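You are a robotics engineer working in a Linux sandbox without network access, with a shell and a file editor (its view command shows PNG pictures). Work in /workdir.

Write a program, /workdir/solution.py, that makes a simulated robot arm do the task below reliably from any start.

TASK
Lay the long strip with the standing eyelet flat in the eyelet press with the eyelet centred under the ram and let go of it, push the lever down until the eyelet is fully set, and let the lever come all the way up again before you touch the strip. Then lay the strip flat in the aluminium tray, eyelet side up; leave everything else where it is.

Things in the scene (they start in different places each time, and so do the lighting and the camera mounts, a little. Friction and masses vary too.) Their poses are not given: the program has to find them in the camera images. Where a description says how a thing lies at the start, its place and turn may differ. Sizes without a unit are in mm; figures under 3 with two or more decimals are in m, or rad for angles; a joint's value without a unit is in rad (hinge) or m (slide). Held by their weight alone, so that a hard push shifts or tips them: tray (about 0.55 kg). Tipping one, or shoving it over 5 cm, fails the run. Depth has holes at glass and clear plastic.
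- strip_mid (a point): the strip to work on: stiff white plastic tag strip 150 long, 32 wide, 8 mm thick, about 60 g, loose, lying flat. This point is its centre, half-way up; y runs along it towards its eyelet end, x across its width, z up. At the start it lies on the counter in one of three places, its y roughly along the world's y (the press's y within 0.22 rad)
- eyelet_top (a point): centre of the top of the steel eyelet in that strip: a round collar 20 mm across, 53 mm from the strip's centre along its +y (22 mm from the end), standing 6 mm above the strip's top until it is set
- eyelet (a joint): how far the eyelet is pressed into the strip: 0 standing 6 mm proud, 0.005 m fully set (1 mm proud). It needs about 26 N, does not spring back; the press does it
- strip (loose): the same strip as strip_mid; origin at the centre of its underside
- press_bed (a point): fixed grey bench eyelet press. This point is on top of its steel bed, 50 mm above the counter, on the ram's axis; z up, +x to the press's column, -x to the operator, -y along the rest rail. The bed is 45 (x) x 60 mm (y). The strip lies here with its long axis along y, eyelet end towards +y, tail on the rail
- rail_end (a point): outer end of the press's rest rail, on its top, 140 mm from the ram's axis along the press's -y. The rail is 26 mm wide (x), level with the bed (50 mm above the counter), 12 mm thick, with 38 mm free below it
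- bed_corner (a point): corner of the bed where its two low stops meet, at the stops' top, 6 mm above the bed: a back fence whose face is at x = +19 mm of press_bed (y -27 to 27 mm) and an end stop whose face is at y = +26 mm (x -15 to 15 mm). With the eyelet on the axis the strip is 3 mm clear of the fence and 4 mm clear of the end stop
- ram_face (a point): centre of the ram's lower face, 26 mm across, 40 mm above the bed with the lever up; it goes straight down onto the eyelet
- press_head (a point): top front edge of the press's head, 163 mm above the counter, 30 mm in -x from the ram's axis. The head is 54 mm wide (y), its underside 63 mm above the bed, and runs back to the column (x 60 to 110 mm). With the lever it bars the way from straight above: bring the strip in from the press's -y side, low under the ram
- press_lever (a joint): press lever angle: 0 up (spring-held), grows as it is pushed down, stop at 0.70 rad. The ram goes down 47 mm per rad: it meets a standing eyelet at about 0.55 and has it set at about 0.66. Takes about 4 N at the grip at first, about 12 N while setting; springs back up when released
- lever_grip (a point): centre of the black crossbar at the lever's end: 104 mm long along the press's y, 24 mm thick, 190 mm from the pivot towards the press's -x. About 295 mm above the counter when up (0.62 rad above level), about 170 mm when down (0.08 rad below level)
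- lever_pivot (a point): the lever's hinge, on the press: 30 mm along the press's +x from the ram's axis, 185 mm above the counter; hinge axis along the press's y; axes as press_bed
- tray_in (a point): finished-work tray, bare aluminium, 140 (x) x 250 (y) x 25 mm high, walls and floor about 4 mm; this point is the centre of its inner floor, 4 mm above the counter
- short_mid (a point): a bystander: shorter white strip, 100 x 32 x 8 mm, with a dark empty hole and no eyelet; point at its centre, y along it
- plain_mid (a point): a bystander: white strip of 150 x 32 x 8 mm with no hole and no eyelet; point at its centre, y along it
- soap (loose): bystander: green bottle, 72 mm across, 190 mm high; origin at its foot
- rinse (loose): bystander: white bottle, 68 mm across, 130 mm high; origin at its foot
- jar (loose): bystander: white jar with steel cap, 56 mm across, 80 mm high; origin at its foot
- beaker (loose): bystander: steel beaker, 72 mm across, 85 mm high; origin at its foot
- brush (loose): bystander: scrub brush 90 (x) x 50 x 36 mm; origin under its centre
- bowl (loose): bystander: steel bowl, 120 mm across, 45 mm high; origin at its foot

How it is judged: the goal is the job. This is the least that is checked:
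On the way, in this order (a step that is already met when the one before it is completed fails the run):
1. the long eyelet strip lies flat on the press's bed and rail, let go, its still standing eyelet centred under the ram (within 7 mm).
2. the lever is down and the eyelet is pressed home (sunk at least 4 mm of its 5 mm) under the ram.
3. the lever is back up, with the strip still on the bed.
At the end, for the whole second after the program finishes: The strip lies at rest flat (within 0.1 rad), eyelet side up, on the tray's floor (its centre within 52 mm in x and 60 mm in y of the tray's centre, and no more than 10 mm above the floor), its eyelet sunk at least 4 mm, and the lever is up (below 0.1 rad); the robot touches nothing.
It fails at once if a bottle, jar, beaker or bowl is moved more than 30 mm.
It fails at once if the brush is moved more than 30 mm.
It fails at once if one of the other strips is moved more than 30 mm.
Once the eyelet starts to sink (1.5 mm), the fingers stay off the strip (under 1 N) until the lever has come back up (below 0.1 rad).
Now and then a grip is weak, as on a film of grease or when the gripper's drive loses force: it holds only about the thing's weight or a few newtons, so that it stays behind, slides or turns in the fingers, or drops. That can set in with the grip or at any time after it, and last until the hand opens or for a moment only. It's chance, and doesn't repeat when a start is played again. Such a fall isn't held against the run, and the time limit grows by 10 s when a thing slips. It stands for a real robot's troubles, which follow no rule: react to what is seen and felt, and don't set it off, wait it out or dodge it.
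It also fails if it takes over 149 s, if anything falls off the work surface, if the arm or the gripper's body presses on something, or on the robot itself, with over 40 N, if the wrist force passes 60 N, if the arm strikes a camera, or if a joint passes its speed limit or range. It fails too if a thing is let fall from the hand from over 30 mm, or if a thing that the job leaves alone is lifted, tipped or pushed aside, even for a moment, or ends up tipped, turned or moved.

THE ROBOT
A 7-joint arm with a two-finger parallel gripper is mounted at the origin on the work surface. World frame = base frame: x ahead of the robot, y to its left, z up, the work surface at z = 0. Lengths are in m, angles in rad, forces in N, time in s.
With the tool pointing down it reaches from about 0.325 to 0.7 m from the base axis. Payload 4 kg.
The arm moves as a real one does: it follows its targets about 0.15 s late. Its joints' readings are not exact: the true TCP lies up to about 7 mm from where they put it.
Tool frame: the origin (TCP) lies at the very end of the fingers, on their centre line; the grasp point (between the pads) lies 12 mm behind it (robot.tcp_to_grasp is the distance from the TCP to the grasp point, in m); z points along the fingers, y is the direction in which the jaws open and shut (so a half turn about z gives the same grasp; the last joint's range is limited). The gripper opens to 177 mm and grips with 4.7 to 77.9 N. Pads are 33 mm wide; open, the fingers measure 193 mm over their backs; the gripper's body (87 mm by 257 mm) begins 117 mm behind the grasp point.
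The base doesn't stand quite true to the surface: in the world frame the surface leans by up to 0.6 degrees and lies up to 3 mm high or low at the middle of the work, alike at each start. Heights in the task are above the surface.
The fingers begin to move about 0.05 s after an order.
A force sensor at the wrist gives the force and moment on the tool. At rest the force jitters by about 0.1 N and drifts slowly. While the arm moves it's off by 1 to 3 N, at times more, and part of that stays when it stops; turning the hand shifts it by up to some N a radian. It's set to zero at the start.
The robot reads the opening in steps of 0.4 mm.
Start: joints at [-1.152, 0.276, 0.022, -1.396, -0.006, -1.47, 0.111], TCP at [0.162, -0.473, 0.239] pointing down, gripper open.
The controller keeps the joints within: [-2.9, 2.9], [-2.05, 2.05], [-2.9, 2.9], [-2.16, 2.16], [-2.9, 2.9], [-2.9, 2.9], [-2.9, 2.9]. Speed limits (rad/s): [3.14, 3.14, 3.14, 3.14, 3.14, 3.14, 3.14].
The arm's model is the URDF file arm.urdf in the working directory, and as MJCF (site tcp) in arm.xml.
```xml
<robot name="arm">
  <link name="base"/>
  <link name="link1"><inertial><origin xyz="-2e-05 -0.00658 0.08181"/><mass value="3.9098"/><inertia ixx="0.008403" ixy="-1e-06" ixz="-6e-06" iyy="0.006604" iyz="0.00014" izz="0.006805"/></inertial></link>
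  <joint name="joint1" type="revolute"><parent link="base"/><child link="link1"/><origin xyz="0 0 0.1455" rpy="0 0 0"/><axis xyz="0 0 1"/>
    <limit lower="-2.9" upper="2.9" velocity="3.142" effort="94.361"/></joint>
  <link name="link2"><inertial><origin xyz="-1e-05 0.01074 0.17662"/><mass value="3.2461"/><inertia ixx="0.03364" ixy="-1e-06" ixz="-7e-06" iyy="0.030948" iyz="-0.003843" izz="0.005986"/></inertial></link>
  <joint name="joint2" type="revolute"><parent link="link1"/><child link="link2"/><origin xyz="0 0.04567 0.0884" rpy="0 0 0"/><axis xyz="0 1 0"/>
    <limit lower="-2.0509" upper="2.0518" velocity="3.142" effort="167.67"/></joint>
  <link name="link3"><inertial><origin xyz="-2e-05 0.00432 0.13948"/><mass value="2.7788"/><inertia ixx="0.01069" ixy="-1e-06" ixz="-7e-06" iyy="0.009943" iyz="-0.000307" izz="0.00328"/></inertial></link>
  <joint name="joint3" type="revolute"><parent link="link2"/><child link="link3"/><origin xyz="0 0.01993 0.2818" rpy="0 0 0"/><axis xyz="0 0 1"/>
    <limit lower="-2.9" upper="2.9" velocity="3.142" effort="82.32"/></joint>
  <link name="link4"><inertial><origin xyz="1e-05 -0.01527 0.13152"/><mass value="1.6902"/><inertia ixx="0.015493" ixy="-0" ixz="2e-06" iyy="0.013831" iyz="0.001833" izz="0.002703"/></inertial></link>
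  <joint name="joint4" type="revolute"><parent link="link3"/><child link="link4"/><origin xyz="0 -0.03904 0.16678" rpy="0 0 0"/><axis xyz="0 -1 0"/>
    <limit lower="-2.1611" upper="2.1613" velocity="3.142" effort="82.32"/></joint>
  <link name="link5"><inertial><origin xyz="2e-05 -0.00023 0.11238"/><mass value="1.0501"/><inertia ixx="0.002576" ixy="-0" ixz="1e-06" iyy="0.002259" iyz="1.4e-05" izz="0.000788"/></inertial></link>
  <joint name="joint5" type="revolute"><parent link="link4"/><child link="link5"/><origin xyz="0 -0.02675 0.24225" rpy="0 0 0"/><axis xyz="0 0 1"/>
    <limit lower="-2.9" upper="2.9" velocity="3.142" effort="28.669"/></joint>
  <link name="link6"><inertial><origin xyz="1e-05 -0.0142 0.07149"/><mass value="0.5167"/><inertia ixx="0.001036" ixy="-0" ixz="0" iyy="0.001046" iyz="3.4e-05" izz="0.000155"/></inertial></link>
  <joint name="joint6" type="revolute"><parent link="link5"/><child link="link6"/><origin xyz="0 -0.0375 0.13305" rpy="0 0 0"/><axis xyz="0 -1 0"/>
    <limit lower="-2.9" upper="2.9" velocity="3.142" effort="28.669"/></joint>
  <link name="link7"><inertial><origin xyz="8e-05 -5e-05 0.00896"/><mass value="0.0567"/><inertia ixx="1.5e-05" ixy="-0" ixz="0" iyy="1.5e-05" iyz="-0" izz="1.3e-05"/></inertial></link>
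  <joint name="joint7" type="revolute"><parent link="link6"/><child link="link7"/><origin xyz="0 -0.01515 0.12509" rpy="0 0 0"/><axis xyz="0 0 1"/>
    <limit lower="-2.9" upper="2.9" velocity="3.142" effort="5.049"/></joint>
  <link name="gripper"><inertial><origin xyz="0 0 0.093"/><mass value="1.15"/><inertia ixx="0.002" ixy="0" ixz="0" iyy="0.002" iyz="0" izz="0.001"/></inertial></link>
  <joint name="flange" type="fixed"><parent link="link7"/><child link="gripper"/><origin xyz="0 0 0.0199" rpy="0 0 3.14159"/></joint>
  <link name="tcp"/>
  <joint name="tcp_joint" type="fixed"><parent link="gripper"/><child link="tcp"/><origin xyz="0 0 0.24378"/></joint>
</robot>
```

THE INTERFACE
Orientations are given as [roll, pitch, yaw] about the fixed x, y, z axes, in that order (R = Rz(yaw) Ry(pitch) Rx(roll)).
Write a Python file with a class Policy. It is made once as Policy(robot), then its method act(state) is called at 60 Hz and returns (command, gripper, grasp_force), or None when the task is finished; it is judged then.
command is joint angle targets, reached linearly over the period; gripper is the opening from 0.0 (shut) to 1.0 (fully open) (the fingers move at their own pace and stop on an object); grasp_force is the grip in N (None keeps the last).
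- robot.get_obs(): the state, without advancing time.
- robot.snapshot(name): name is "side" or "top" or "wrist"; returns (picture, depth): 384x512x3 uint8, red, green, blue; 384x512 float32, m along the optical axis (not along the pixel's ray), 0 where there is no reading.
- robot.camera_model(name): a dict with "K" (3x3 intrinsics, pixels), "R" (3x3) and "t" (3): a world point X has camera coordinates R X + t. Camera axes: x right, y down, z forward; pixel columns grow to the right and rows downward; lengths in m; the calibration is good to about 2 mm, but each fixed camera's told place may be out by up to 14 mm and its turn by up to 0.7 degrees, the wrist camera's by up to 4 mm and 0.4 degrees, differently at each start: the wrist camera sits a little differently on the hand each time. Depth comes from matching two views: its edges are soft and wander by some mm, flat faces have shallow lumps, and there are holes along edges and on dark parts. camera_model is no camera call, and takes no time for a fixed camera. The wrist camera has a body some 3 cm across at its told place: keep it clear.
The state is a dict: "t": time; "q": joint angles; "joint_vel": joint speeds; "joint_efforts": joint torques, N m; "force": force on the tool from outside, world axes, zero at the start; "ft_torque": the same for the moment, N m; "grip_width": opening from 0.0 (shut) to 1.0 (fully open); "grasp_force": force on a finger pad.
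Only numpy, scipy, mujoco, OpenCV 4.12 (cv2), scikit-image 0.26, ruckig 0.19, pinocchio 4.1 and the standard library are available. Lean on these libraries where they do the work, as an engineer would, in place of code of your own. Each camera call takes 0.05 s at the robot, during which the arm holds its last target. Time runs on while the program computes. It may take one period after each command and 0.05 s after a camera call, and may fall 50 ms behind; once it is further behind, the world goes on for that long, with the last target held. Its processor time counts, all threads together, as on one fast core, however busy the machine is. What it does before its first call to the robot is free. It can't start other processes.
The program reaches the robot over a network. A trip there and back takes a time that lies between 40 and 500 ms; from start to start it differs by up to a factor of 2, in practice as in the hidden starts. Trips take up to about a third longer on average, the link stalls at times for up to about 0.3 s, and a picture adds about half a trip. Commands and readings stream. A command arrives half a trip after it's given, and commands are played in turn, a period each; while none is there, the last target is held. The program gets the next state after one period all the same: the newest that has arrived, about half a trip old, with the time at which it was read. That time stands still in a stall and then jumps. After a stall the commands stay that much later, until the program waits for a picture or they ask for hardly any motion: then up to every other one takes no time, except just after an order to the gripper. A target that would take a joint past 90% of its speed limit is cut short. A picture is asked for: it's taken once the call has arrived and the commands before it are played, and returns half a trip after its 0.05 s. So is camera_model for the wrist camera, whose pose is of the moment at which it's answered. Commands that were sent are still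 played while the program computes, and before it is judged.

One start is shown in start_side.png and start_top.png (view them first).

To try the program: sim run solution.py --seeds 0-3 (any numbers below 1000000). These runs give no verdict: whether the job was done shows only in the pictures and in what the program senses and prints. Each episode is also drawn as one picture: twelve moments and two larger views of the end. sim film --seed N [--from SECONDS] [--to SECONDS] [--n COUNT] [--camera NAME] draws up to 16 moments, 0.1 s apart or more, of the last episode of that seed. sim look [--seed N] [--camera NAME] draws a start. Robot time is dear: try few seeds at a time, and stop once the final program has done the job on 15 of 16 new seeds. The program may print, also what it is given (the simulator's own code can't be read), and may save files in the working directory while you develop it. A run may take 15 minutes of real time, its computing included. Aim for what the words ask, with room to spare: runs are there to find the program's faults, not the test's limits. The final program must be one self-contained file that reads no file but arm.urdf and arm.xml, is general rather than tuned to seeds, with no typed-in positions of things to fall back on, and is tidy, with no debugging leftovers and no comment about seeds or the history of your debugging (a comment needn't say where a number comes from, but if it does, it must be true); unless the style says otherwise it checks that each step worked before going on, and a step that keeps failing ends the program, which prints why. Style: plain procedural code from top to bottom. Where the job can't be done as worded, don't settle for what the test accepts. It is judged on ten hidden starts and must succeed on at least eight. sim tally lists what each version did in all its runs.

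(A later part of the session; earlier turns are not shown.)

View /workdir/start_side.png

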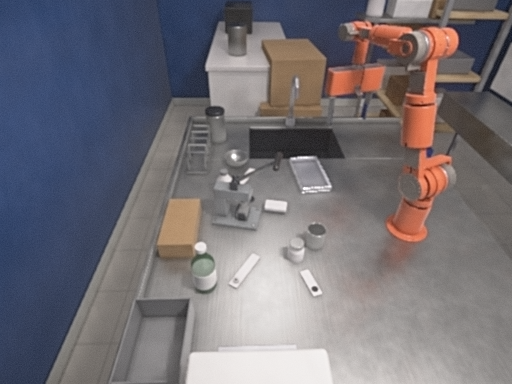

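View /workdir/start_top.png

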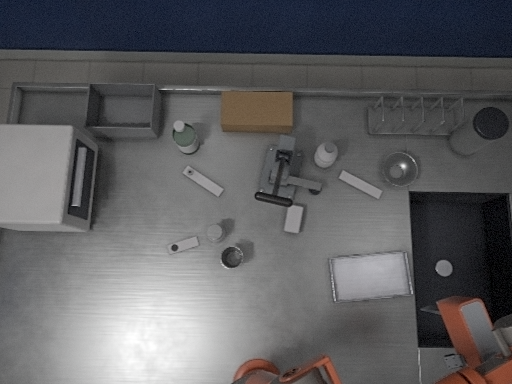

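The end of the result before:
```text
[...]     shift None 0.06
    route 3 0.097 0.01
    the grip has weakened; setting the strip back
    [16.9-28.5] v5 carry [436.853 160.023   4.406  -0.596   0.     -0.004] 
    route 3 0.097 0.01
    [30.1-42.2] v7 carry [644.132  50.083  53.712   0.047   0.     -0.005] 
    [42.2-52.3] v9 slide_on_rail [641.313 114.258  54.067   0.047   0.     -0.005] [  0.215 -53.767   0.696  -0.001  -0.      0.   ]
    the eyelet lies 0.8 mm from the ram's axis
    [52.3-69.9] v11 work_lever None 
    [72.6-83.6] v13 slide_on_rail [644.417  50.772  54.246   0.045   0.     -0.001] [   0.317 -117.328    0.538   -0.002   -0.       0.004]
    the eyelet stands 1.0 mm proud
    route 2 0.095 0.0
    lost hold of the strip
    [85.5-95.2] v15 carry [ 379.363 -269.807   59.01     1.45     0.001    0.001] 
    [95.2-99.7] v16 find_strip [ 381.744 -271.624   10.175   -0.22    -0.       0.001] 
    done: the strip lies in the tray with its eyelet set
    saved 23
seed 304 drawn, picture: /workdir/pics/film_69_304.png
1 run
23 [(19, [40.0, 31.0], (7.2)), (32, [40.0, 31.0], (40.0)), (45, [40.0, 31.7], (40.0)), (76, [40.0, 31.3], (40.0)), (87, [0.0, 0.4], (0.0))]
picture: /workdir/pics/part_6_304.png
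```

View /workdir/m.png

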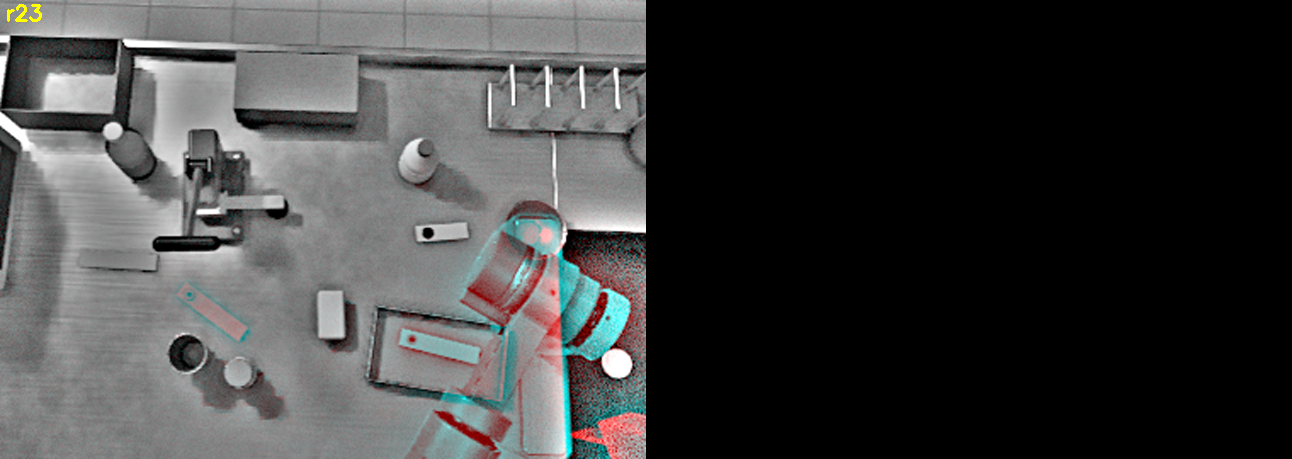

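```bash
cd /workdir && wc -l solution.py && awk 'length>120' solution.py; sed -n 1,360p solution.py
```

```bash
cd /workdir && sed -n 360,720p solution.py
```

```bash
cd /workdir && sed -n 720,1100p solution.py; sim tally
```

```text
1059 solution.py
"""Set a strip's eyelet in the bench press, then lay the strip in the tray.

The top camera gives the rough layout; the wrist camera measures whatever is touched. The strip
is carried balanced by its middle. The lever keeps the hand from bringing it under the ram like
that, so it is rested on the rail and slid in, and later out, by its tail.

Poses are 4x4 matrices, units are m, rad, N and s. The frames of the strip (centre of its
underside), press (press_bed) and tray (tray_in) are the task's. A box is (x0, x1, y0, y1).
Steps that take time are generators that yield one robot command per period.
"""
from itertools import product
from types import SimpleNamespace

import cv2
import mujoco
import numpy as np
from numpy.linalg import inv, norm
from scipy import ndimage
from scipy.optimize import least_squares
from scipy.spatial.transform import Rotation

DT = 1 / 60
TRIES = 4

# Hand
PAD_WIDTH = 0.033
FULL_OPENING = 0.177
SIDE_OPENING, TIGHT_OPENING = 0.060, 0.044
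FIRM = 40.0                # grip force
TOUCH = 3.5                # rise in wrist force that means contact
TIP_GAP = 0.001            # finger tips above what the strip lies on
SKIM, HOP = 0.003, 0.025   # lift for a short move: barely off the support, or over another strip
HOVER = 0.04               # height of the close look before a grip or a put-down
ABOVE = 0.21               # TCP height that clears everything but the lever
HIGH = 0.34                # TCP height that clears the lever
ARM_LENGTH = 0.80          # shoulder to wrist, the elbow still a little bent
SHOULDER_HEIGHT, WRIST_TO_TCP = 0.234, 0.389
MARGIN = 0.012             # least sideways room between the hand and other things

# Strip
LENGTH, WIDTH, THICKNESS = 0.150, 0.032, 0.008
STRIP_BOX = (-WIDTH / 2, WIDTH / 2, -LENGTH / 2, LENGTH / 2)
EYELET_Y = 0.053
BALANCE_Y = 0.002          # grip for carrying, a little towards the steel eyelet
TAIL_Y = -0.057            # grip that keeps the hand clear of the lever with the strip in the press

# Press
BED_HEIGHT = 0.050
REST_Y = -0.118            # strip's centre when it rests on the rail, clear of the head
CENTRED = 0.003            # how near to the ram's axis the eyelet has to be measured
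PIVOT_X, PIVOT_Z = 0.030, 0.135
LEVER_LENGTH, LEVER_RAISE, BAR_RADIUS = 0.190, 0.62, 0.012
BAR_BOX = (-0.137, -0.113, -0.052, 0.052)    # the crossbar seen from above, lever up

# Tray
TRAY_FLOOR, TRAY_HEIGHT = 0.004, 0.025

# Height maps
CELL = 0.004
GRID_ORIGIN = np.array([0.10, -0.66])
GRID_SHAPE = (200, 330)
GRID_XY = GRID_ORIGIN + CELL * np.moveaxis(np.indices(GRID_SHAPE), 0, -1)
LEVEL = 0.005


class Failure(Exception):
    """The job cannot go on; the message says why."""


# ---------------------------------------------------------------- geometry

def pose(x=0.0, y=0.0, z=0.0, yaw=0.0):
    c, s = np.cos(yaw), np.sin(yaw)
    return np.array([[c, -s, 0, x], [s, c, 0, y], [0, 0, 1, z], [0, 0, 0, 1.0]])


def turn(axis, angle):
    T = np.eye(4)
    T[:3, :3] = Rotation.from_euler(axis, angle).as_matrix()
    return T


def apply(T, points):
    return np.asarray(points) @ T[:3, :3].T + T[:3, 3]


def wrap(angle):
    return (angle + np.pi) % (2 * np.pi) - np.pi


def heading(T):
    return np.arctan2(T[1, 0], T[0, 0])


def bearing(T):
    return np.arctan2(T[1, 3], T[0, 3])


def slope(T):
    return np.arccos(min(1.0, abs(T[2, 2])))


def raised(T, rise):
    return pose(z=rise) @ T


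def at_height(T, z):
    return raised(T, z - T[2, 3])


def hand_down(x=0.0, y=0.0, z=0.0, yaw=np.pi / 2):
    """Hand pointing down with its camera towards yaw; by default the jaws open along x."""
    return pose(x, y, z, yaw) @ np.diag([1.0, -1, -1, 1])


def inside(points, box):
    x, y = points[..., 0], points[..., 1]
    return (x > box[0]) & (x < box[1]) & (y > box[2]) & (y < box[3])


def block(x0, x1, y0, y1, z, spacing=0.012):
    """Points that fill a box at height z."""
    xs, ys = (np.linspace(a, b, int((b - a) / spacing) + 2) for a, b in ((x0, x1), (y0, y1)))
    return np.array([(x, y, z) for x in xs for y in ys])


def covered(T, box):
    """Which cells of a height map lie under this box of frame T."""
    return inside((GRID_XY - T[:2, 3]) @ T[:2, :2], box)


def between(A, B, shares):
    """Hand poses on the straight line from A to B, turning the way the last joint can follow."""
    spin = wrap(heading(B) - bearing(B)) - wrap(heading(A) - bearing(A)) + bearing(B) - bearing(A)
    lean = cv2.Rodrigues((pose(yaw=-spin) @ B)[:3, :3] @ A[:3, :3].T)[0]
    for s in shares:
        T = pose(*(A[:3, 3] + s * (B[:3, 3] - A[:3, 3])), s * spin)
        T[:3, :3] = T[:3, :3] @ cv2.Rodrigues(s * lean)[0] @ A[:3, :3]
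        yield T


# ---------------------------------------------------------------- arm

def forward(arm, q):
    arm.data.qpos[:] = q
    mujoco.mj_kinematics(arm.model, arm.data)
    T = np.eye(4)
    T[:3, :3], T[:3, 3] = arm.data.site_xmat[0].reshape(3, 3), arm.data.site_xpos[0]
    return T


def inverse(arm, T, q):
    """Joint angles for hand pose T, found from q with joint 3 held; None if there are none."""
    q, jacobian, free = q.copy(), np.zeros((6, 7)), [0, 1, 3, 4, 5, 6]
    for _ in range(30):
        now = forward(arm, q)
        error = np.concatenate([T[:3, 3] - now[:3, 3], cv2.Rodrigues(T[:3, :3] @ now[:3, :3].T)[0][:, 0]])
        if np.abs(error).max() < 2e-5:
            return q if np.all(np.abs(q) < arm.model.jnt_range[:, 1] - 0.02) else None
        mujoco.mj_comPos(arm.model, arm.data)
        mujoco.mj_jacSite(arm.model, arm.data, jacobian[:3], jacobian[3:], 0)
        J = jacobian[:, free]
        step = J.T @ np.linalg.solve(J @ J.T + 1e-6 * np.eye(6), error)
        q[free] += step * min(1.0, 0.4 / np.abs(step).max())
    return None


def reachable(arm, T):
    elbow_up = np.array([bearing(T), 0.4, arm.q[2], -1.3, 0.0, -1.4, wrap(bearing(T) - heading(T))])
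    q = inverse(arm, T, elbow_up)
    return q is not None and abs(q[6]) < 2.75


def hand(arm):
    """Where the hand has been told to be."""
    return forward(arm, arm.q)


def jaw_gap(arm):
    return arm.state["grip_width"] * FULL_OPENING


def feels_firm(arm):
    return arm.state["grasp_force"] > 0.8 * FIRM


def tick(arm):
    """Send one command and take in the new state, noting whether a grip sags and where it is lost."""
    arm.state = yield arm.q.copy(), arm.opening / FULL_OPENING, FIRM
    if arm.held_width:
        arm.sagged |= not feels_firm(arm)
        if arm.lost_at is None and jaw_gap(arm) < arm.held_width - 0.006:
            arm.lost_at = forward(arm, arm.state["q"])


def wait(arm, seconds):
    for _ in range(round(seconds / DT)):
        yield from tick(arm)


def catch_up(arm, extra=0.0):
    """Wait until the readings show the arm at rest at its target, then a little longer."""
    yield from wait(arm, 0.1)
    for _ in range(round(1.5 / DT)):
        if np.abs(arm.state["q"] - arm.q).max() < 0.003 and np.abs(arm.state["joint_vel"]).max() < 0.02:
            break
        yield from tick(arm)
    yield from wait(arm, extra)


def eased(seconds):
    s = np.linspace(0, 1, round(seconds / DT) + 1)[1:]
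    return s ** 3 * (10 - 15 * s + 6 * s ** 2)


def follow(arm, poses):
    for T in poses:
        q = inverse(arm, T, arm.q)
        if q is None:
            raise Failure(f"the hand cannot reach {T[:3, 3].round(3)}")
        arm.q = q
        yield from tick(arm)


def move(arm, goal, speed=0.25):
    """Straight move, slowed where a joint would otherwise come near its speed limit."""
    start = hand(arm)
    if np.allclose(start, goal, atol=1e-4):
        return
    path = [arm.q]
    for T in between(start, goal, np.linspace(0.1, 1, 10)):
        path.append(inverse(arm, T, path[-1]))
        if path[-1] is None:
            raise Failure(f"the hand cannot reach {T[:3, 3].round(3)}")
    joint_time = 10 * np.abs(np.diff(path, axis=0)).max() / 1.2
    seconds = 0.35 + max(norm(goal[:3, 3] - start[:3, 3]) / speed, joint_time)
    yield from follow(arm, between(start, goal, eased(seconds)))


def lifted(T, z):
    """Pose T at height z, drawn in towards the base if it would be out of reach."""
    T = at_height(T, z)
    wrist = apply(T, (0, 0, -WRIST_TO_TCP))
    reach = np.sqrt(ARM_LENGTH ** 2 - (wrist[2] - SHOULDER_HEIGHT) ** 2)
    T[:2, 3] -= wrist[:2] * max(0.0, 1 - reach / norm(wrist[:2]))
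    return T


def move_over(arm, goal, z):
    """Take the empty hand, its jaws narrowed, over everything to height z above goal."""
    if hand(arm)[2, 3] < ABOVE - 0.01:
        yield from move(arm, lifted(hand(arm), ABOVE))
    arm.opening = SIDE_OPENING
    for T in (lifted(hand(arm), HIGH), lifted(goal, HIGH), lifted(goal, z)):
        yield from move(arm, T, 0.35)


def open_jaws(arm, opening):
    arm.opening, arm.held_width = opening, None
    for _ in range(round(2.5 / DT)):
        yield from tick(arm)
        if abs(jaw_gap(arm) - opening) < 0.004:
            return
    raise Failure("the jaws do not move to their opening")


def close_jaws(arm, width):
    """Close on something of this width; tell whether it is firmly between the jaws."""
    arm.opening, arm.sagged, arm.lost_at = 0.0, False, None
    for _ in range(round(2.5 / DT)):
        yield from tick(arm)
        if jaw_gap(arm) < width + 0.003:
            break
    yield from wait(arm, 0.35)
    arm.held_width = width
    return abs(jaw_gap(arm) - width) < 0.003 and feels_firm(arm)


# ---------------------------------------------------------------- cameras

def camera_pose(model):
    T = np.eye(4)
    T[:3, :3], T[:3, 3] = model["R"].T, -model["R"].T @ model["t"]
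    return T


def make_view(picture, depth, K, T):
    """A camera's picture (log brightness), a point for every pixel, and those of them it really saw."""
    nearest = ndimage.distance_transform_edt(depth == 0, return_distances=False, return_indices=True)
    smooth = cv2.medianBlur(depth[tuple(nearest)], 5)
    good = np.abs(depth - smooth) < 0.012
    v, u = np.indices(depth.shape)
    rays = np.stack([(u - K[0, 2]) / K[0, 0], (v - K[1, 2]) / K[1, 1], np.ones(depth.shape)], axis=-1)
    depth = np.where(good, depth, smooth)
    cloud = apply(T, rays * depth[..., None])
    in_mid_air = np.minimum(depth - ndimage.minimum_filter(depth, 3), ndimage.maximum_filter(depth, 3) - depth) > 0.025
    good &= ~in_mid_air
    return SimpleNamespace(grey=np.log(picture.mean(axis=2) + 10), cloud=cloud, good=good, points=cloud[good], K=K, T=T)


def look(arm):
    """Wrist view, taken once the arm is at rest."""
    for _ in range(3):
        yield from wait(arm, 0.45)
        picture, depth = arm.robot.snapshot("wrist")
        arm.state = arm.robot.get_obs()
        if np.abs(arm.state["q"] - arm.q).max() < 0.002:
            break
    T = forward(arm, arm.state["q"])
    arm.view = make_view(picture, depth, arm.K, T @ arm.camera)
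    arm.view.hand = T
    return arm.view


def project(view, points):
    p = apply(inv(view.T), points) @ view.K.T
    return p[..., :2] / p[..., 2:]


def sample(image, pixels):
    return ndimage.map_coordinates(image, np.moveaxis(pixels[..., ::-1], -1, 0), order=1, cval=np.nan)


def relief(view, T, low, high):
    """Each pixel's z in frame T, cut off so that only steps between low and high show."""
    return np.clip((view.cloud - T[:3, 3]) @ T[:3, 2], low, high)


def align(view, image, contrast, blur, T, edges, spans):
    """Shift pose T by up to spans (x, y, z, yaw) so that its edges lie on steps in the image.

    Steps count once they pass contrast per pixel; blur is their softness in pixels.
    """
    moves = np.diag(spans)[np.nonzero(spans)]
    pieces = np.concatenate([np.linspace(a, b, 8 * max(1, round(norm(b - a) / 0.014))).reshape(-1, 8, 3)
                             for a, b in np.array(edges)])
    pixels = project(view, apply(T, pieces))
    along = pixels[:, -1] - pixels[:, 0]
    across = along[:, ::-1] * (1, -1) / norm(along, axis=1, keepdims=True)
    shifts = np.array([((project(view, apply(T @ pose(*m), pieces)) - pixels).mean(axis=1) * across).sum(axis=1)
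                       for m in moves])
    reach = np.ceil(np.abs(shifts).sum(axis=0).max()) + 6
    offsets = np.arange(-reach, reach, 0.25)
    profiles = sample(image, pixels[:, :, None] + offsets[:, None] * across[:, None, None]).mean(axis=1)
    steps = 4 * np.abs(ndimage.gaussian_filter1d(profiles, 4 * blur, order=1, axis=1, truncate=2.5))
    strengths = np.nan_to_num(np.log1p(steps / contrast))
    best = np.zeros(len(moves))
    for scale in (1.0, 0.15):
        grid = best + scale * (np.indices([17] * len(moves)).reshape(len(moves), -1).T / 8 - 1)
        score = sum(np.interp(at, offsets, strength) for at, strength in zip((grid @ shifts).T, strengths))
        best = grid[score.argmax()]
    return T @ pose(*(best @ moves))


def calibrate_wrist_camera(arm):
    """Correct the camera's told place on the hand by where it sees the open jaws' pads."""
    model = arm.robot.camera_model("wrist")
    picture, depth = arm.robot.snapshot("wrist")
    told = inv(forward(arm, arm.robot.get_obs()["q"])) @ camera_pose(model)
    view = make_view(picture, depth, model["K"], told)
```

```text
    view = make_view(picture, depth, model["K"], told)
    edges = []
    for y in (-0.089, 0.089):    # each pad's tip and far side, in the tool's frame
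        edges += [((-0.012, y, -0.003), (0.012, y, -0.003)), ((-0.015, y, -0.005), (-0.015, y, -0.045))]
    seen = align(view, relief(view, np.eye(4), 0, 0.2), 0.01, 2.0, np.eye(4), edges, (0.007, 0.007, 0.007, 0))
    without_glints = ndimage.grey_opening(view.grey, size=(7, 7))
    seen = align(view, without_glints, 0.1, 0.75, seen, edges, (0.003, 0.002, 0.004, 0))
    points = apply(inv(seen), view.points)
    pads = points[inside(points, (-0.012, 0.012, -0.1, 0.1)) & band(points[:, 2], -0.05, -0.01), 1]
    if not all(abs(np.median(pads[s * pads > 0]) - s * 0.089) < 0.002 for s in (-1, 1)):
        raise Failure("the wrist camera cannot be calibrated on the pads")
    arm.K, arm.camera = model["K"], inv(seen) @ told


def fit_plane(points, tolerances):
    """Coefficients of z = a x + b y + c, leaving out points beyond each tolerance in turn."""
    A = np.c_[points[:, :2], np.ones(len(points))]
    plane = np.array([0, 0, np.median(points[:, 2])])
    for tolerance in tolerances:
        keep = np.abs(A @ plane - points[:, 2]) < tolerance
        plane = np.linalg.lstsq(A[keep], points[keep, 2], rcond=None)[0]
    return plane


def above_counter(plane, points):
    return points[..., 2] - points[..., :2] @ plane[:2] - plane[2]


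def on_counter(plane, T, height=0.0):
    return raised(T, height - above_counter(plane, T[:3, 3]))


def height_map(points):
    """Highest point above the counter in each cell (0 where unseen), and the counter's plane."""
    cells = np.round((points[:, :2] - GRID_ORIGIN) / CELL).astype(int)
    on_grid = np.all((cells >= 0) & (cells < GRID_SHAPE), axis=1)
    points, cells = points[on_grid], cells[on_grid]
    plane = fit_plane(points[np.abs(points[:, 2]) < 0.03][::11], (0.01, 0.006, 0.004, 0.003))
    heights = np.full(GRID_SHAPE, -np.inf)
    np.maximum.at(heights, tuple(cells.T), above_counter(plane, points))
    seen = np.isfinite(heights)
    heights[~seen] = 0
    around = cv2.blur(heights, (3, 3)) / np.maximum(cv2.blur(seen.astype(float), (3, 3)), 0.1)
    return np.where(seen, heights, around).astype(np.float32), plane


def wrist_map(view):
    """Height map of a wrist view, without the hand and the smeared depth around it."""
    on_hand = relief(view, view.hand, -1, 1) < 0.005
    return height_map(view.points[~ndimage.maximum_filter(on_hand, 17)[view.good]])


def match(layers, yaws, count=1):
    """Best poses for a template: layers of (map, [(box, weight), ...]) whose box means are summed."""
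    radius = int(max(np.hypot(max(map(abs, box[:2])), max(map(abs, box[2:])))
                     for _, boxes in layers for box, _ in boxes) / CELL) + 1
    gx, gy = CELL * np.mgrid[-radius:radius + 1, -radius:radius + 1].astype(np.float32)
    score, best_yaw = np.full(GRID_SHAPE, -np.inf), np.zeros(GRID_SHAPE)
    for yaw in yaws:
        x, y = np.cos(yaw) * gx + np.sin(yaw) * gy, np.cos(yaw) * gy - np.sin(yaw) * gx
        total = 0
        for image, boxes in layers:
            kernel = 0
            for (x0, x1, y0, y1), weight in boxes:
                cover = (np.clip(np.minimum(x - x0, x1 - x) / CELL + 0.5, 0, 1)
                         * np.clip(np.minimum(y - y0, y1 - y) / CELL + 0.5, 0, 1))
                kernel = kernel + weight * cover / cover.sum()
            total = total + cv2.filter2D(image.astype(np.float32), -1, kernel, borderType=cv2.BORDER_CONSTANT)
        best_yaw[total > score] = yaw
        score = np.maximum(score, total)
    found = []
    for _ in range(count):
        cell = np.unravel_index(score.argmax(), GRID_SHAPE)
        T = pose(*GRID_XY[cell], 0, best_yaw[cell])
        found.append((T, score[cell]))
        score[covered(T, (-0.03, 0.03, -0.11, 0.11))] = -np.inf
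    return found


def band(heights, low, high):
    return (heights > low) & (heights < high)


def frame(x, y, width, weight):
    """Four boxes of this width along the sides of the rectangle with corners at (+-x, +-y)."""
    w = width / 2
    return ([((s * x - w, s * x + w, -y, y), weight * y / (x + y) / 2) for s in (-1, 1)]
            + [((-x, x, s * y - w, s * y + w), weight * x / (x + y) / 2) for s in (-1, 1)])


# ---------------------------------------------------------------- finding things

def match_press(heights, yaws):
    rail = [((-0.013, 0.013, -0.14, -0.03), 1.0), ((-0.03, -0.018, -0.14, -0.04), -0.3),
            ((0.018, 0.03, -0.14, -0.04), -0.3), ((-0.013, 0.013, -0.16, -0.142), -0.4)]
    layers = [(band(heights, 0.04, 0.06), rail),
              (band(heights, 0.15, 0.23), [((-0.03, 0.11, -0.027, 0.027), 1.0)]),
              (band(heights, 0.27, 0.32), [(BAR_BOX, 1.0)])]
    return match(layers, yaws)[0]


def match_tray(heights):
    low = np.clip(heights, 0, 0.014) * (heights < 0.03)
    rim = frame(0.068, 0.123, 0.006, 1.0) + frame(0.082, 0.137, 0.006, -0.5) + frame(0.054, 0.109, 0.006, -0.5)
    return match([(low, rim)], np.arange(-0.6, 0.61, 0.04))[0]


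def match_strips(heights, barred, count):
    """Ridges of a long strip's size, away from the barred cells."""
    boxes = [((-0.014, 0.014, -0.073, 0.073), 1.0)] + frame(0.026, 0.085, 0.012, -1.0)
    layers = [(np.clip(heights, -0.003, 0.011), boxes), (barred, [((-0.02, 0.02, -0.078, 0.078), -0.03)])]
    return match(layers, np.arange(-np.pi / 2, np.pi / 2, 0.08), count)


def level_on(view, T, box, z, window):
    """Pose T moved and tilted so that its plane at z lies on the points seen inside box."""
    points = apply(inv(T), view.points) - (0, 0, z)
    points = points[inside(points, box) & (np.abs(points[:, 2]) < window)]
    if len(points) < 100:
        return None
    across, along, rise = fit_plane(points, (window, window / 2, 0.003, 0.002))
    T = T @ pose(z=z + rise) @ turn("x", np.arctan(along)) @ turn("y", -np.arctan(across))
    if abs(T[2, 0]) < 0.12:    # too narrow to tell so small a roll from the depth's lumps
        T = T @ turn("y", np.arcsin(T[2, 0]))
    return T @ pose(z=-z)


def fit_press(view, guess):
    heights, plane = wrist_map(view)
    heights[norm(GRID_XY - apply(guess, (0, -0.08, 0))[:2], axis=-1) > 0.13] = 0
    T, score = match_press(heights * (heights < 0.1), heading(guess) + np.arange(-0.12, 0.13, 0.02))
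    rail = (-0.009, 0.009, -0.132, -0.03)
    T = level_on(view, on_counter(plane, T, BED_HEIGHT), rail, 0, 0.008)
    if score < 0.6 or T is None:
        return None
    middle = pose(y=-0.085)
    edges = [((x, -0.053, 0), (x, 0.051, 0)) for x in (-0.013, 0.013)] + [((-0.012, -0.055, 0), (0.012, -0.055, 0))]
    T = align(view, relief(view, T, -0.035, 0), 0.002, 2.0, T @ middle, edges, (0.006, 0.008, 0, 0.05))
    edges += [((s * 0.014, 0.055, 0), (s * 0.022, 0.055, 0)) for s in (-1, 1)]
    return align(view, view.grey, 0.03, 0.75, T, edges, (0.0015, 0.002, 0, 0.015)) @ inv(middle)


def fit_strip(view, guess, window=0.008):
    """The strip's pose near guess, from the parts of it that nothing hides; None if it is not there."""
    x, y, z = WIDTH / 2, LENGTH / 2, THICKNESS
    edges = [((s * x, -y + 0.002, z), (s * x, y - 0.002, z)) for s in (-1, 1)]
    edges += [((-x + 0.002, s * y, z), (x - 0.002, s * y, z)) for s in (-1, 1)]
    top = (-0.010, 0.010, -0.066, 0.066)
    T = level_on(view, guess, top, z, window)
    if T is None:
        return None
    hidden = np.where(ndimage.maximum_filter(relief(view, T, 0, 1) > z + 0.02, 9), np.nan, 0)
    T = align(view, relief(view, T, 0.001, z - 0.001) + hidden, 0.001, 2.0, T, edges, (0.007, 0.012, 0, 0.08))
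    T = level_on(view, T, top, z, 0.004)
    if T is None:
        return None
    T = align(view, view.grey + hidden, 0.03, 0.75, T, edges, (0.0015, 0.003, 0, 0.012))
    return T if strip_is_at(view, T, hidden) else None


def strip_is_at(view, T, hidden):
    """Whether the depth shows a flat top of the strip's size at T, and at least one of its ends."""
    above_top = relief(view, T, -1, 1) - THICKNESS + hidden

    def rise(points):
        return sample(above_top, project(view, apply(T, points)))

    def rise_at(y):
        return rise(block(-0.008, 0.008, y, y, THICKNESS))

    face = block(-0.012, 0.012, -0.07, 0.07, THICKNESS, spacing=0.004)
    misfit = np.abs(rise(face[np.hypot(face[:, 0], np.abs(face[:, 1]) - EYELET_Y) > 0.013]))
    flat = np.mean(misfit < 0.002) > max(0.4, 8 * np.mean(misfit >= 0.002))
    ends = [np.all(rise_at(s * (LENGTH / 2 + 0.005)) < -0.004) and np.all(rise_at(s * (LENGTH / 2 - 0.005)) > -0.004)
            for s in (-1, 1)]
    return flat and any(ends)


def bore_darkness(view, strip, y):
    """How much darker than the strip the darkest spot near (0, y) on its top is."""
    spot = block(-0.004, 0.004, y - 0.008, y + 0.008, THICKNESS + 0.003, spacing=0.002)
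    middle = [(0, dy, THICKNESS) for dy in np.linspace(-0.03, 0.03, 9)]
    spot, middle = (sample(view.grey, project(view, apply(strip, p))) for p in (spot, middle))
    return np.nan_to_num(np.median(middle) - spot.min())


def eyelet_height(view, strip):
    """Height of the eyelet's collar above the strip's top."""
    points = apply(inv(strip), view.points) - (0, EYELET_Y, THICKNESS)
    points = points[np.abs(points[:, 2]) < 0.012]
    radius = norm(points[:, :2], axis=1)
    collar, around = points[radius < 0.007], points[(radius > 0.013) & inside(points, (-0.012, 0.012, -0.03, 0.018))]
    if min(len(collar), len(around)) < 10:
        return np.nan
    return np.median(collar[:, 2]) - np.median(around[:, 2])


def eyelet_strip_in(view, heights, plane):
    """Pose of the long strip with the eyelet, if it is in this wrist view."""
    ground = ndimage.grey_opening(ndimage.median_filter(np.maximum(heights, 0), 3), size=(15, 15))
    for T, score in match_strips(heights - ground, (heights < -0.02) | (heights > 0.14), 4):
        top = heights[covered(T, (-0.01, 0.01, -0.06, 0.06))]
        strip = fit_strip(view, on_counter(plane, T, np.median(top) - THICKNESS), window=0.006 + np.ptp(top) / 2)
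        if score < 0.004 or strip is None:
            continue
        ahead, behind = (bore_darkness(view, strip, y) for y in (EYELET_Y, -EYELET_Y))
        if behind > ahead:
            strip = strip @ pose(yaw=np.pi)
        if abs(ahead - behind) > 0.5 and eyelet_height(view, strip) > -0.001:
            return strip
    return None


def strip_on_rail(view, scene):
    """Pose of the strip, wherever along the rail it lies; None if it is not there."""
    points = apply(inv(scene.press), view.points)
    points = points[inside(points, (-0.02, 0.02, -0.23, -0.03)) & (np.abs(points[:, 2] - THICKNESS) < 0.003)]
    if len(points) < 500:
        return None
    return fit_strip(view, scene.press @ pose(np.median(points[:, 0]), np.percentile(points[:, 1], 1) + LENGTH / 2))


def survey(arm):
    """Rough layout from the top camera."""
    model = arm.robot.camera_model("top")
    view = make_view(*arm.robot.snapshot("top"), model["K"], camera_pose(model))
    heights, plane = height_map(view.points)
    heights[ndimage.maximum_filter(heights > 0.34, 13)] = 0    # only the arm itself is that high
    press, press_score = match_press(heights, np.arange(-0.6, 0.61, 0.04))
    tray, tray_score = match_tray(heights)
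    if press_score < 1.3 or tray_score < 0.004:
        raise Failure("the top camera does not show both the press and the tray")
    ranked = []
    barred = (np.abs(heights) > 0.02) | covered(tray, (-0.075, 0.075, -0.13, 0.13))
    for T, score in match_strips(heights, barred, 4):
        T = on_counter(plane, T)
        ranked.append((score + 0.004 * min(0.4, max(bore_darkness(view, T, y) for y in (-EYELET_Y, EYELET_Y))), T))
    places = [T for _, T in sorted(ranked, key=lambda entry: -entry[0])]
    return SimpleNamespace(press=at_height(press, BED_HEIGHT), tray=at_height(tray, TRAY_FLOOR),
                           places=places, heights=heights)


def measure_press(arm, scene):
    """Measure the press closely, and shift the rough layout to agree with it."""
    viewpoint = scene.press @ hand_down(y=-0.15, z=0.07)
    arm.opening = SIDE_OPENING
    yield from move(arm, at_height(viewpoint, hand(arm)[2, 3]), 0.35)
    yield from move(arm, viewpoint)
    for _ in range(TRIES):
        press = fit_press((yield from look(arm)), scene.press)
        if press is not None:
            break
    else:
        raise Failure("the wrist camera does not find the press's rail")
    shift = (press - scene.press)[:2, 3]
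    scene.press, scene.tray = press, pose(*shift) @ scene.tray
    above_noise = ndimage.median_filter(scene.heights, 3) > 0.018
    scene.heights = ndimage.shift(scene.heights * above_noise, shift / CELL, order=0)
    scene.heights[covered(press, (-0.17, -0.11, -0.09, 0.09)) & (scene.heights > 0.2)] = 0    # the smeared crossbar
    scene.heights[covered(press, BAR_BOX)] = BED_HEIGHT + bar_at(0)[2] + BAR_RADIUS


def around(place):
    """Places to look at for a strip that fell from here."""
    return [place] + [pose(-0.08, y) @ place for y in (0.12, -0.12)]


def find_strip(arm, scene, places):
    """Look down on each place in turn until the eyelet strip is seen; map what stands around it."""
    for place in places:
        yield from move_over(arm, hand_down(*place[:2, 3]), HIGH)
        yield from open_jaws(arm, FULL_OPENING)
        view = yield from look(arm)
        heights, plane = wrist_map(view)
        strip = eyelet_strip_in(view, heights, plane)
        if strip is not None:
            from_top = (heights == 0) | (scene.heights > 0.06)
            heights[band(heights, 0.012, TRAY_HEIGHT) & covered(scene.tray, (-0.09, 0.09, -0.145, 0.145))] = TRAY_HEIGHT
            heights[covered(strip, (-0.023, 0.023, -0.082, 0.082))] = 0
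            scene.room, scene.counter = room_map(np.maximum(heights, scene.heights * from_top)), plane
            return strip
    raise Failure("the eyelet strip is not to be seen, eyelet side up, where it should be")


# ---------------------------------------------------------------- keeping clear

def room_map(heights):
    """Per height level and cell, the sideways distance to anything that stands higher."""
    cap = [(band(heights, 0.175, 0.205), [((-0.016, 0.016, -0.016, 0.016), 1.0)]),
           (heights > 0.14, frame(0.04, 0.04, 0.012, -3.0))]
    for T, score in match(cap, [0.0], 3):
        if score > 0.3:    # the soap bottle is clear, so its body is filled in around its cap
            heights = np.maximum(heights, 0.19 * (norm(GRID_XY - T[:2, 3], axis=-1) < 0.044))
    return np.array([CELL * cv2.distanceTransform((heights < z + 0.005).astype(np.uint8), cv2.DIST_L2, 5)
                     for z in np.arange(0, 0.33, LEVEL)])


def hand_points(opening):
    """Points on the fingers, and on the gripper's body, camera and wrist with 15 mm to spare below those."""
    y = opening / 2
    finger = np.concatenate([block(-0.017, 0.017, y, y + thickness, z)
                             for z, thickness in ((0, 0.008), (-0.055, 0.012), (-0.07, 0.018), (-0.09, 0.028))])
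    body = [block(-0.062, 0.028, -0.129, 0.129, -0.114)]
    body += [block(x, x, -0.129, 0.129, z) for x in (-0.062, 0.028) for z in (-0.155, -0.195, -0.235)]
    camera, wrist = block(0.028, 0.09, -0.02, 0.02, -0.19), block(-0.04, 0.04, -0.04, 0.04, -0.29, spacing=0.03)
    return np.concatenate([finger, finger * (1, -1, 1), *body, camera, wrist])


def room(scene, points, poses):
    """Least sideways room left for these points over these poses."""
    points = np.concatenate([apply(T, points) for T in poses])
    cells = np.c_[above_counter(scene.counter, points) / LEVEL, (points[:, :2] - GRID_ORIGIN) / CELL + 0.5]
    cells = np.clip(cells, 0, np.array(scene.room.shape) - 1).astype(int)
    return scene.room[tuple(cells.T)].min()


def side_grip(y=0.0, opening=SIDE_OPENING, yaw=np.pi / 2):
    """A grip across the strip, y from its middle. T is the hand's pose in the strip's frame."""
    return SimpleNamespace(T=hand_down(0, y, TIP_GAP, yaw), width=WIDTH, opening=opening)


def end_grips():
    """The two grips on the strip's ends."""
    return [SimpleNamespace(T=hand_down(0, 0, TIP_GAP, yaw), width=LENGTH, opening=FULL_OPENING) for yaw in (0, np.pi)]


def side_grips(arm, strip, offsets, opening):
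    """Grips across the strip, with the camera over the eyelet's end if the last joint allows."""
    yaw = np.pi / 2 if reachable(arm, strip @ side_grip().T) else -np.pi / 2
    return [side_grip(y, opening, yaw) for y in offsets]


def leaning(grip, angle):
    """The grip with the hand leant about the jaws' axis, the pads' low corners as low as before."""
    T = raised(grip.T, PAD_WIDTH / 2 * abs(np.sin(angle))) @ turn("y", angle)
    return SimpleNamespace(T=T, width=grip.width, opening=grip.opening)


def clear_grips(arm, scene, strip, grips, margin):
    return [grip for grip in grips if room(scene, hand_points(grip.opening), [strip @ grip.T]) > margin
            and reachable(arm, strip @ grip.T)]


def plan_shift(arm, scene, strip):
    """A grip, and a short move with it (goal and lift) to where the strip's middle can be gripped; else None."""
    upright = side_grips(arm, strip, (-0.02, 0.02, -0.04, 0.04, TAIL_Y, -TAIL_Y), TIGHT_OPENING) + end_grips()
    middle = side_grips(arm, strip, [0], SIDE_OPENING)[0]
    middle_points = hand_points(middle.opening)
    goals = [pose(distance * np.cos(angle), distance * np.sin(angle)) @ strip
             for distance in (0.02, 0.04, 0.06, 0.09, 0.12, 0.16, 0.2) for angle in np.arange(0, 2 * np.pi, np.pi / 8)]
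    goals = [goal for goal in goals if room(scene, middle_points, [goal @ middle.T]) > MARGIN + 0.008
             and norm(goal[:2, 3]) < 0.76 and reachable(arm, goal @ middle.T)]
    options = []
    for lean in (0.0, 0.3, -0.3, 0.5, -0.5):
        for grip in clear_grips(arm, scene, strip, [leaning(grip, lean) for grip in upright], MARGIN / 2):
            points = apply(grip.T, hand_points(grip.opening))
            at_start = room(scene, points, [strip])
            points = np.concatenate([points, block(*STRIP_BOX, 0)])
            for goal, lift in product(goals, (SKIM, HOP)):
                way = [raised(strip + s * (goal - strip), lift / 2) for s in np.linspace(0.1, 1, 10)]
                least = min(at_start, room(scene, points, way + [goal]), 0.02)
```

```text
                least = min(at_start, room(scene, points, way + [goal]), 0.02)
                effort = norm(goal - strip) + 0.3 * abs(lean) + 5 * lift + 3 * max(0, norm(goal[:2, 3]) - 0.7)
                if least > MARGIN / 2:
                    options.append((least - 0.03 * effort, grip, SimpleNamespace(goal=goal, lift=lift)))
    for _, grip, shift in sorted(options, key=lambda option: -option[0]):
        if reachable(arm, shift.goal @ grip.T):
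            return grip, shift
    return None


def plan_grip(arm, scene, strip, goal):
    """How to grip the strip, and how to shift it first if there is no room at its middle (else None)."""
    balanced = clear_grips(arm, scene, strip, side_grips(arm, strip, (BALANCE_Y, -0.006, 0.01), SIDE_OPENING), MARGIN)
    if balanced:
        return balanced[0], None
    plan = plan_shift(arm, scene, strip) if slope(strip) < 0.04 else None
    if plan is not None:
        return plan
    grips = side_grips(arm, strip, (BALANCE_Y, 0.01, -0.01, -0.02, -0.03, -0.04, TAIL_Y), TIGHT_OPENING)
    if goal is scene.tray:    # at the rail these grips would bring the hand against the lever
        grips += side_grips(arm, strip, (0.02, 0.04, -TAIL_Y), TIGHT_OPENING) + end_grips()
    for grip in grips:
        grip.T = raised(grip.T, 0.002)
    tight = clear_grips(arm, scene, strip, grips, MARGIN) or clear_grips(arm, scene, strip, grips, MARGIN / 2)
    if not tight:
        raise Failure("there is no room to grip the strip")
    return tight[0], None


def plan_route(arm, scene, grip, start, goal):
    """The lowest level route for the loaded hand: straight, or round the front of the lever."""
    outline = apply(inv(grip.T), block(*STRIP_BOX, -0.015))
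    points = np.concatenate([hand_points(grip.width), outline])
    left, right = (scene.press @ pose(-0.21, y) @ grip.T for y in (0.17, -0.19))
    for z in np.arange(max(start[2, 3], goal[2, 3]) + HOVER, HIGH + 0.02, 0.015):
        for via in ([], [right], [left, right]):
            route = [lifted(T, z) for T in (start, *via, goal)]
            poses = [T for A, B in zip(route, route[1:]) for T in between(A, B, np.linspace(0, 1, 21))]
            needed = np.clip(room(scene, points, [route[0], route[-1]]) - 0.001, MARGIN / 2, 0.02)
            if room(scene, points, poses) >= needed and all(reachable(arm, T) for T in poses[::5]):
                return route
    raise Failure("there is no clear way to carry the strip")


# ---------------------------------------------------------------- handling the strip

def hover(arm, strip, grip):
    """Go to just above a grip on the strip and measure the strip from there."""
    arm.opening = grip.opening
    yield from move(arm, raised(strip @ grip.T, HOVER), 0.15)
    return fit_strip((yield from look(arm)), strip)


def take(arm, strip, grip):
    """From just above, go down and grip, once more if it feels wrong; tell whether the strip is held."""
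    yield from move(arm, raised(strip @ grip.T, 0.015), 0.1)
    yield from move(arm, strip @ grip.T, 0.04)
    yield from wait(arm, 0.15)
    for _ in range(2):
        if (yield from close_jaws(arm, grip.width)):
            return True
        print(f"poor grip: {1000 * jaw_gap(arm):.0f} mm, {arm.state['grasp_force']:.0f} N")
        yield from open_jaws(arm, grip.opening)
    return False


def ease_off(arm, free):
    """Rise until the wrist force is back near free: a loaded finger would flip the strip as the jaws open."""
    for _ in range(5):
        if arm.state["force"][2] < free + TOUCH:
            return
        yield from move(arm, raised(hand(arm), 0.0015))
        yield from catch_up(arm, 0.5)


def let_go(arm, grip):
    yield from open_jaws(arm, grip.opening)
    yield from move(arm, raised(hand(arm), HOVER), 0.15)


def slide(arm, strip, grip, goal, lift=SKIM):
    """Move the strip a short way just above its support. Returns where it should now be."""
    if (yield from take(arm, strip, grip)):
        free = arm.state["force"][2]
        yield from move(arm, raised(hand(arm), lift), 0.06)
        yield from move(arm, raised(goal @ grip.T, lift), 0.06)
        yield from move(arm, raised(goal @ grip.T, 0.0005), 0.03)
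        yield from catch_up(arm, 0.4)
        yield from ease_off(arm, free)
        strip = goal if arm.lost_at is None else at_height(arm.lost_at @ inv(grip.T), strip[2, 3])
    yield from let_go(arm, grip)
    return strip


def lower(arm, view, grip, goal):
    """Lower the held strip onto goal until it rests there with next to no load on the fingers.

    The view shows how far it has slid in the fingers. If it has turned or may still be sliding,
    it goes down in steps, feeling for its support.
    """
    expected = view.hand @ inv(grip.T)
    held = fit_strip(view, expected, window=0.025)
    _, along, up = (inv(expected) @ held)[:3, 3] if held is not None else (0, 0, 0)
    target = goal @ pose(0, -along, 0.0005 - up) @ grip.T
    sure = held is not None and slope(inv(expected) @ held) < 0.04
    yield from move(arm, raised(target, 0.02), 0.2 if sure else 0.08)
    yield from catch_up(arm)
    free = arm.state["force"][2]
    for gap in (0,) if sure and not arm.sagged else (0.009, 0.006, 0.003, 0):
        if arm.lost_at is None and arm.state["force"][2] < free + TOUCH:
            yield from move(arm, raised(target, gap), 0.035)
            yield from catch_up(arm, 0.2)
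    yield from ease_off(arm, free)


def on_tray_floor(view, tray):
    points = apply(inv(tray), view.points)
    floor = inside(points, (-0.05, 0.05, -0.08, 0.08)) & (np.abs(points[:, 2]) < 0.012)
    if floor.sum() < 1000:
        raise Failure("the tray's floor is not under the hand")
    return raised(tray, np.median(points[floor, 2]))


def carry(arm, scene, strip, grip, goal):
    """Pick the strip up and lay it at goal.

    Returns where it should be now: goal, strip if it stayed behind, or else where it fell from.
    """
    route = plan_route(arm, scene, grip, strip @ grip.T, goal @ grip.T)
    if not (yield from take(arm, strip, grip)):
        return strip
    yield from move(arm, raised(hand(arm), 0.02), 0.06)
    yield from catch_up(arm)
    if arm.lost_at is None and arm.sagged:
        print("the grip has weakened; setting the strip back")
        route, goal = [], strip
    for T in route:
        if arm.lost_at is None:
            yield from move(arm, T)
    if arm.lost_at is None:
        view = yield from look(arm)
        yield from tick(arm)
        if arm.lost_at is None:
            yield from lower(arm, view, grip, on_tray_floor(view, goal) if goal is scene.tray else goal)
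    if arm.lost_at is None:
        yield from let_go(arm, grip)
        return goal
    print("lost hold of the strip")
    yield from open_jaws(arm, grip.opening)
    return strip if norm((arm.lost_at - strip)[:3, 3]) < 0.025 else arm.lost_at


def bring(arm, scene, strip, grip, goal):
    """Carry the strip from under the hand to goal, again if it stays behind. Returns where it should be now."""
    for _ in range(TRIES):
        measured = yield from hover(arm, strip, grip)
        if measured is None:
            break
        strip = yield from carry(arm, scene, measured, grip, goal)
        if strip is not measured:
            break
    return strip


def fetch(arm, scene, strip, goal):
    """Bring the strip just found to goal, or at least out of a tight spot. Returns where it should be now."""
    grip, shift = plan_grip(arm, scene, strip, goal)
    yield from move_over(arm, strip @ grip.T, ABOVE)
    if shift is None:
        return (yield from bring(arm, scene, strip, grip, goal))
    measured = yield from hover(arm, strip, grip)
    if measured is None:
        return strip
    return (yield from slide(arm, measured, grip, at_height(shift.goal, measured[2, 3]), shift.lift))


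def slide_on_rail(arm, scene, strip, y, tolerance):
    """Slide the strip by its tail until it lies flat and straight with its centre at the press's y.

    Returns its measured pose, or None if it is not on the rail.
    """
    grip, goal = side_grip(TAIL_Y), scene.press @ pose(y=y)
    for _ in range(TRIES + 1):
        strip = yield from hover(arm, strip, grip)
        if strip is None:
            strip = strip_on_rail(arm.view, scene)
        if strip is None:
            return None
        miss = apply(inv(goal) @ strip, (0, EYELET_Y, 0)) - (0, EYELET_Y, 0)
        if norm(miss[:2]) < tolerance and abs(miss[2]) < 0.003 and abs(heading(inv(goal) @ strip)) < 0.05:
            return strip
        strip = yield from slide(arm, strip, grip, goal)
    raise Failure("the strip cannot be brought into place on the rail")


# ---------------------------------------------------------------- the lever

def bar_at(angle):
    """Centre of the lever's crossbar in the press's frame."""
    return np.array([PIVOT_X - LEVER_LENGTH * np.cos(LEVER_RAISE - angle), 0,
                     PIVOT_Z + LEVER_LENGTH * np.sin(LEVER_RAISE - angle)])


def bar_offset(view, press):
    """How far the crossbar is seen from its place with the lever up; None if it is not there."""
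    points = apply(inv(press), view.points) - bar_at(0)
    points = points[(np.abs(points[:, 0]) < 0.025) & (np.abs(points[:, 2]) < 0.025)
                    & (np.abs(np.abs(points[:, 1]) - 0.027) < 0.009)][:, [0, 2]]
    if len(points) < 100:
        return None
    fit = least_squares(lambda c: norm(points - c, axis=1) - BAR_RADIUS, np.median(points, axis=0) - (0, 0.01),
                        loss="cauchy", f_scale=0.001)
    return np.array([fit.x[0], 0, fit.x[1]])


def work_lever(arm, scene):
    """Push the lever down until the eyelet bottoms out, and let it come all the way up."""
    above = at_height(scene.press @ hand_down(bar_at(0)[0], yaw=0), HIGH)
    yield from move_over(arm, above, HIGH)
    offset = bar_offset((yield from look(arm)), scene.press)
    if offset is None or norm(offset) > 0.015:
        raise Failure("the lever's crossbar is not where the press has it")

    def on_bar(angle):
        rolled = BAR_RADIUS * (0.35 - angle)    # the bar rolls under the finger tips
        return scene.press @ hand_down(*(bar_at(angle) + offset + (rolled, 0, BAR_RADIUS)), yaw=0)

    def push(start, end, seconds):
        yield from follow(arm, (on_bar(start + s * (end - start)) for s in eased(seconds)))
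        yield from catch_up(arm, 0.3)
        return arm.state["force"][2]

    arm.opening = 0.02
    yield from move(arm, on_bar(-0.04), 0.1)
    free = arm.state["force"][2]
    angle = 0.62
    setting = yield from push(-0.04, angle, 3.0)
    bottomed = False
    for target in (0.705, 0.72, 0.735):    # the arm gives by some mm, so the lever lags these angles
        force = yield from push(angle, target, 0.3 + 12 * (target - angle))
        angle, bottomed = target, force > setting + 7 or force > free + 25
        if bottomed:
            break
    yield from follow(arm, (on_bar(angle - s * (angle + 0.04)) for s in eased(2.5)))
    arm.opening = SIDE_OPENING
    yield from move(arm, above, 0.1)
    after = bar_offset((yield from look(arm)), scene.press)
    if after is None or norm(after - offset) > 0.005:
        raise Failure("the lever has not come back up")
    if not bottomed:
        raise Failure("the lever went down without the eyelet bottoming out")


# ---------------------------------------------------------------- the job

def load_press(arm, scene):
    """Bring the strip from the counter to lie under the ram, let go. Returns its pose."""
    rest, places = scene.press @ pose(y=REST_Y), scene.places
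    for _ in range(TRIES + 1):
        strip = yield from find_strip(arm, scene, places)
        place = yield from fetch(arm, scene, strip, rest)
        places = around(place)
        if place is rest:
            strip = yield from slide_on_rail(arm, scene, rest, -EYELET_Y, CENTRED)
            if strip is not None:
                off_axis = norm(apply(inv(scene.press) @ strip, (0, EYELET_Y, 0))[:2])
                print(f"the eyelet lies {1000 * off_axis:.1f} mm from the ram's axis")
                return strip
    raise Failure("the strip keeps getting away on its way to the press")


def set_eyelet(arm, scene, strip):
    """Press, slide the strip out and check the eyelet. Returns the strip's pose, None if it got away."""
    for _ in range(2):
        yield from work_lever(arm, scene)
        yield from move_over(arm, strip @ side_grip(TAIL_Y).T, ABOVE)
        strip = yield from slide_on_rail(arm, scene, strip, REST_Y, 0.005)
        if strip is None:
            return None
        proud = eyelet_height(arm.view, strip)
        print(f"the eyelet stands {1000 * proud:.1f} mm proud")
        if proud < 0.002:
            return strip
        strip = yield from slide_on_rail(arm, scene, strip, -EYELET_Y, CENTRED)
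        if strip is None:
            break
    raise Failure("the eyelet does not set")


def in_tray(scene, strip):
    x, y = (inv(scene.tray) @ strip)[:2, 3]
    on_floor = above_counter(scene.counter, strip[:3, 3]) < TRAY_FLOOR + 0.005 and slope(strip) < 0.04
    return on_floor and abs(x) < 0.05 and abs(y) < 0.05


def fill_tray(arm, scene, strip):
    """Lay the strip in the tray, and see that it lies flat there with its eyelet up."""
    place = scene.press @ pose(y=REST_Y)
    if strip is not None:
        place = yield from bring(arm, scene, strip, side_grip(BALANCE_Y), scene.tray)
    for _ in range(TRIES):
        strip = yield from find_strip(arm, scene, around(place))
        if in_tray(scene, strip):
            if eyelet_height(arm.view, strip) > 0.003:
                raise Failure("the strip is in the tray, but its eyelet is not set")
            return
        place = yield from fetch(arm, scene, strip, scene.tray)
    raise Failure("the strip keeps getting away on its way to the tray")


def job(arm):
    calibrate_wrist_camera(arm)
    scene = survey(arm)
    yield from measure_press(arm, scene)
    strip = yield from load_press(arm, scene)
    strip = yield from set_eyelet(arm, scene, strip)
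    yield from fill_tray(arm, scene, strip)
    print("done: the strip lies in the tray with its eyelet set")


class Policy:
    def __init__(self, robot):
        model = mujoco.MjModel.from_xml_path("arm.xml")
        state = robot.get_obs()
        self.arm = SimpleNamespace(robot=robot, model=model, data=mujoco.MjData(model), state=state,
                                   q=np.array(state["q"]), opening=FULL_OPENING,
                                   held_width=None, sagged=False, lost_at=None)
        self.steps = job(self.arm)
        self.started = False

    def act(self, state):
        try:
            command = self.steps.send(state if self.started else None)
        except StopIteration:
            return None
        except Failure as failure:
            print(f"stopped: {failure}")
            return None
        self.started = True
        return command
versions 1-11: 25 runs
version 12, dev/rec.py: 1 runs, on seeds 8; peak wrist force 3 N, highest fall 91 mm, largest shift of a thing to be left alone 4 mm
version 13, dev/rec.py: 1 runs, on seeds 10; peak wrist force 18 N, highest fall 52 mm, largest shift of a thing to be left alone 0 mm
version 14, dev/rec.py: 1 runs, on seeds 10; peak wrist force 19 N, highest fall 114 mm, largest shift of a thing to be left alone 3 mm
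version 15, solution.py: 4 runs, on seeds 100-103; peak wrist force 26 N, highest fall 15 mm, largest shift of a thing to be left alone 0 mm
version 16, dev/rec.py: 1 runs, on seeds 101; peak wrist force 4 N, highest fall 0 mm, largest shift of a thing to be left alone 0 mm
version 17, dev/rec.py: 1 runs, on seeds 101; peak wrist force 4 N, highest fall 0 mm, largest shift of a thing to be left alone 0 mm
version 18, solution.py: 4 runs, on seeds 200-203; peak wrist force 46 N, highest fall 2 mm, largest shift of a thing to be left alone 0 mm
version 19, dev/rec.py: 1 runs, on seeds 201; peak wrist force 41 N, highest fall 2 mm, largest shift of a thing to be left alone 0 mm
version 20, dev/grab2.py: 24 runs, on seeds 300-323; peak wrist force 1 N, highest fall 0 mm, largest shift of a thing to be left alone 0 mm
version 21, dev/rec.py: 4 runs, on seeds 302,304,311,314; peak wrist force 22 N, highest fall 0 mm, largest shift of a thing to be left alone 0 mm
version 22, dev/rec.py: 1 runs, on seeds 304; peak wrist force 4 N, highest fall 0 mm, largest shift of a thing to be left alone 0 mm
version 23, dev/rec.py: 1 runs, on seeds 304; peak wrist force 17 N, highest fall 36 mm, largest shift of a thing to be left alone 0 mm
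The program as it stands hasn't run.
```

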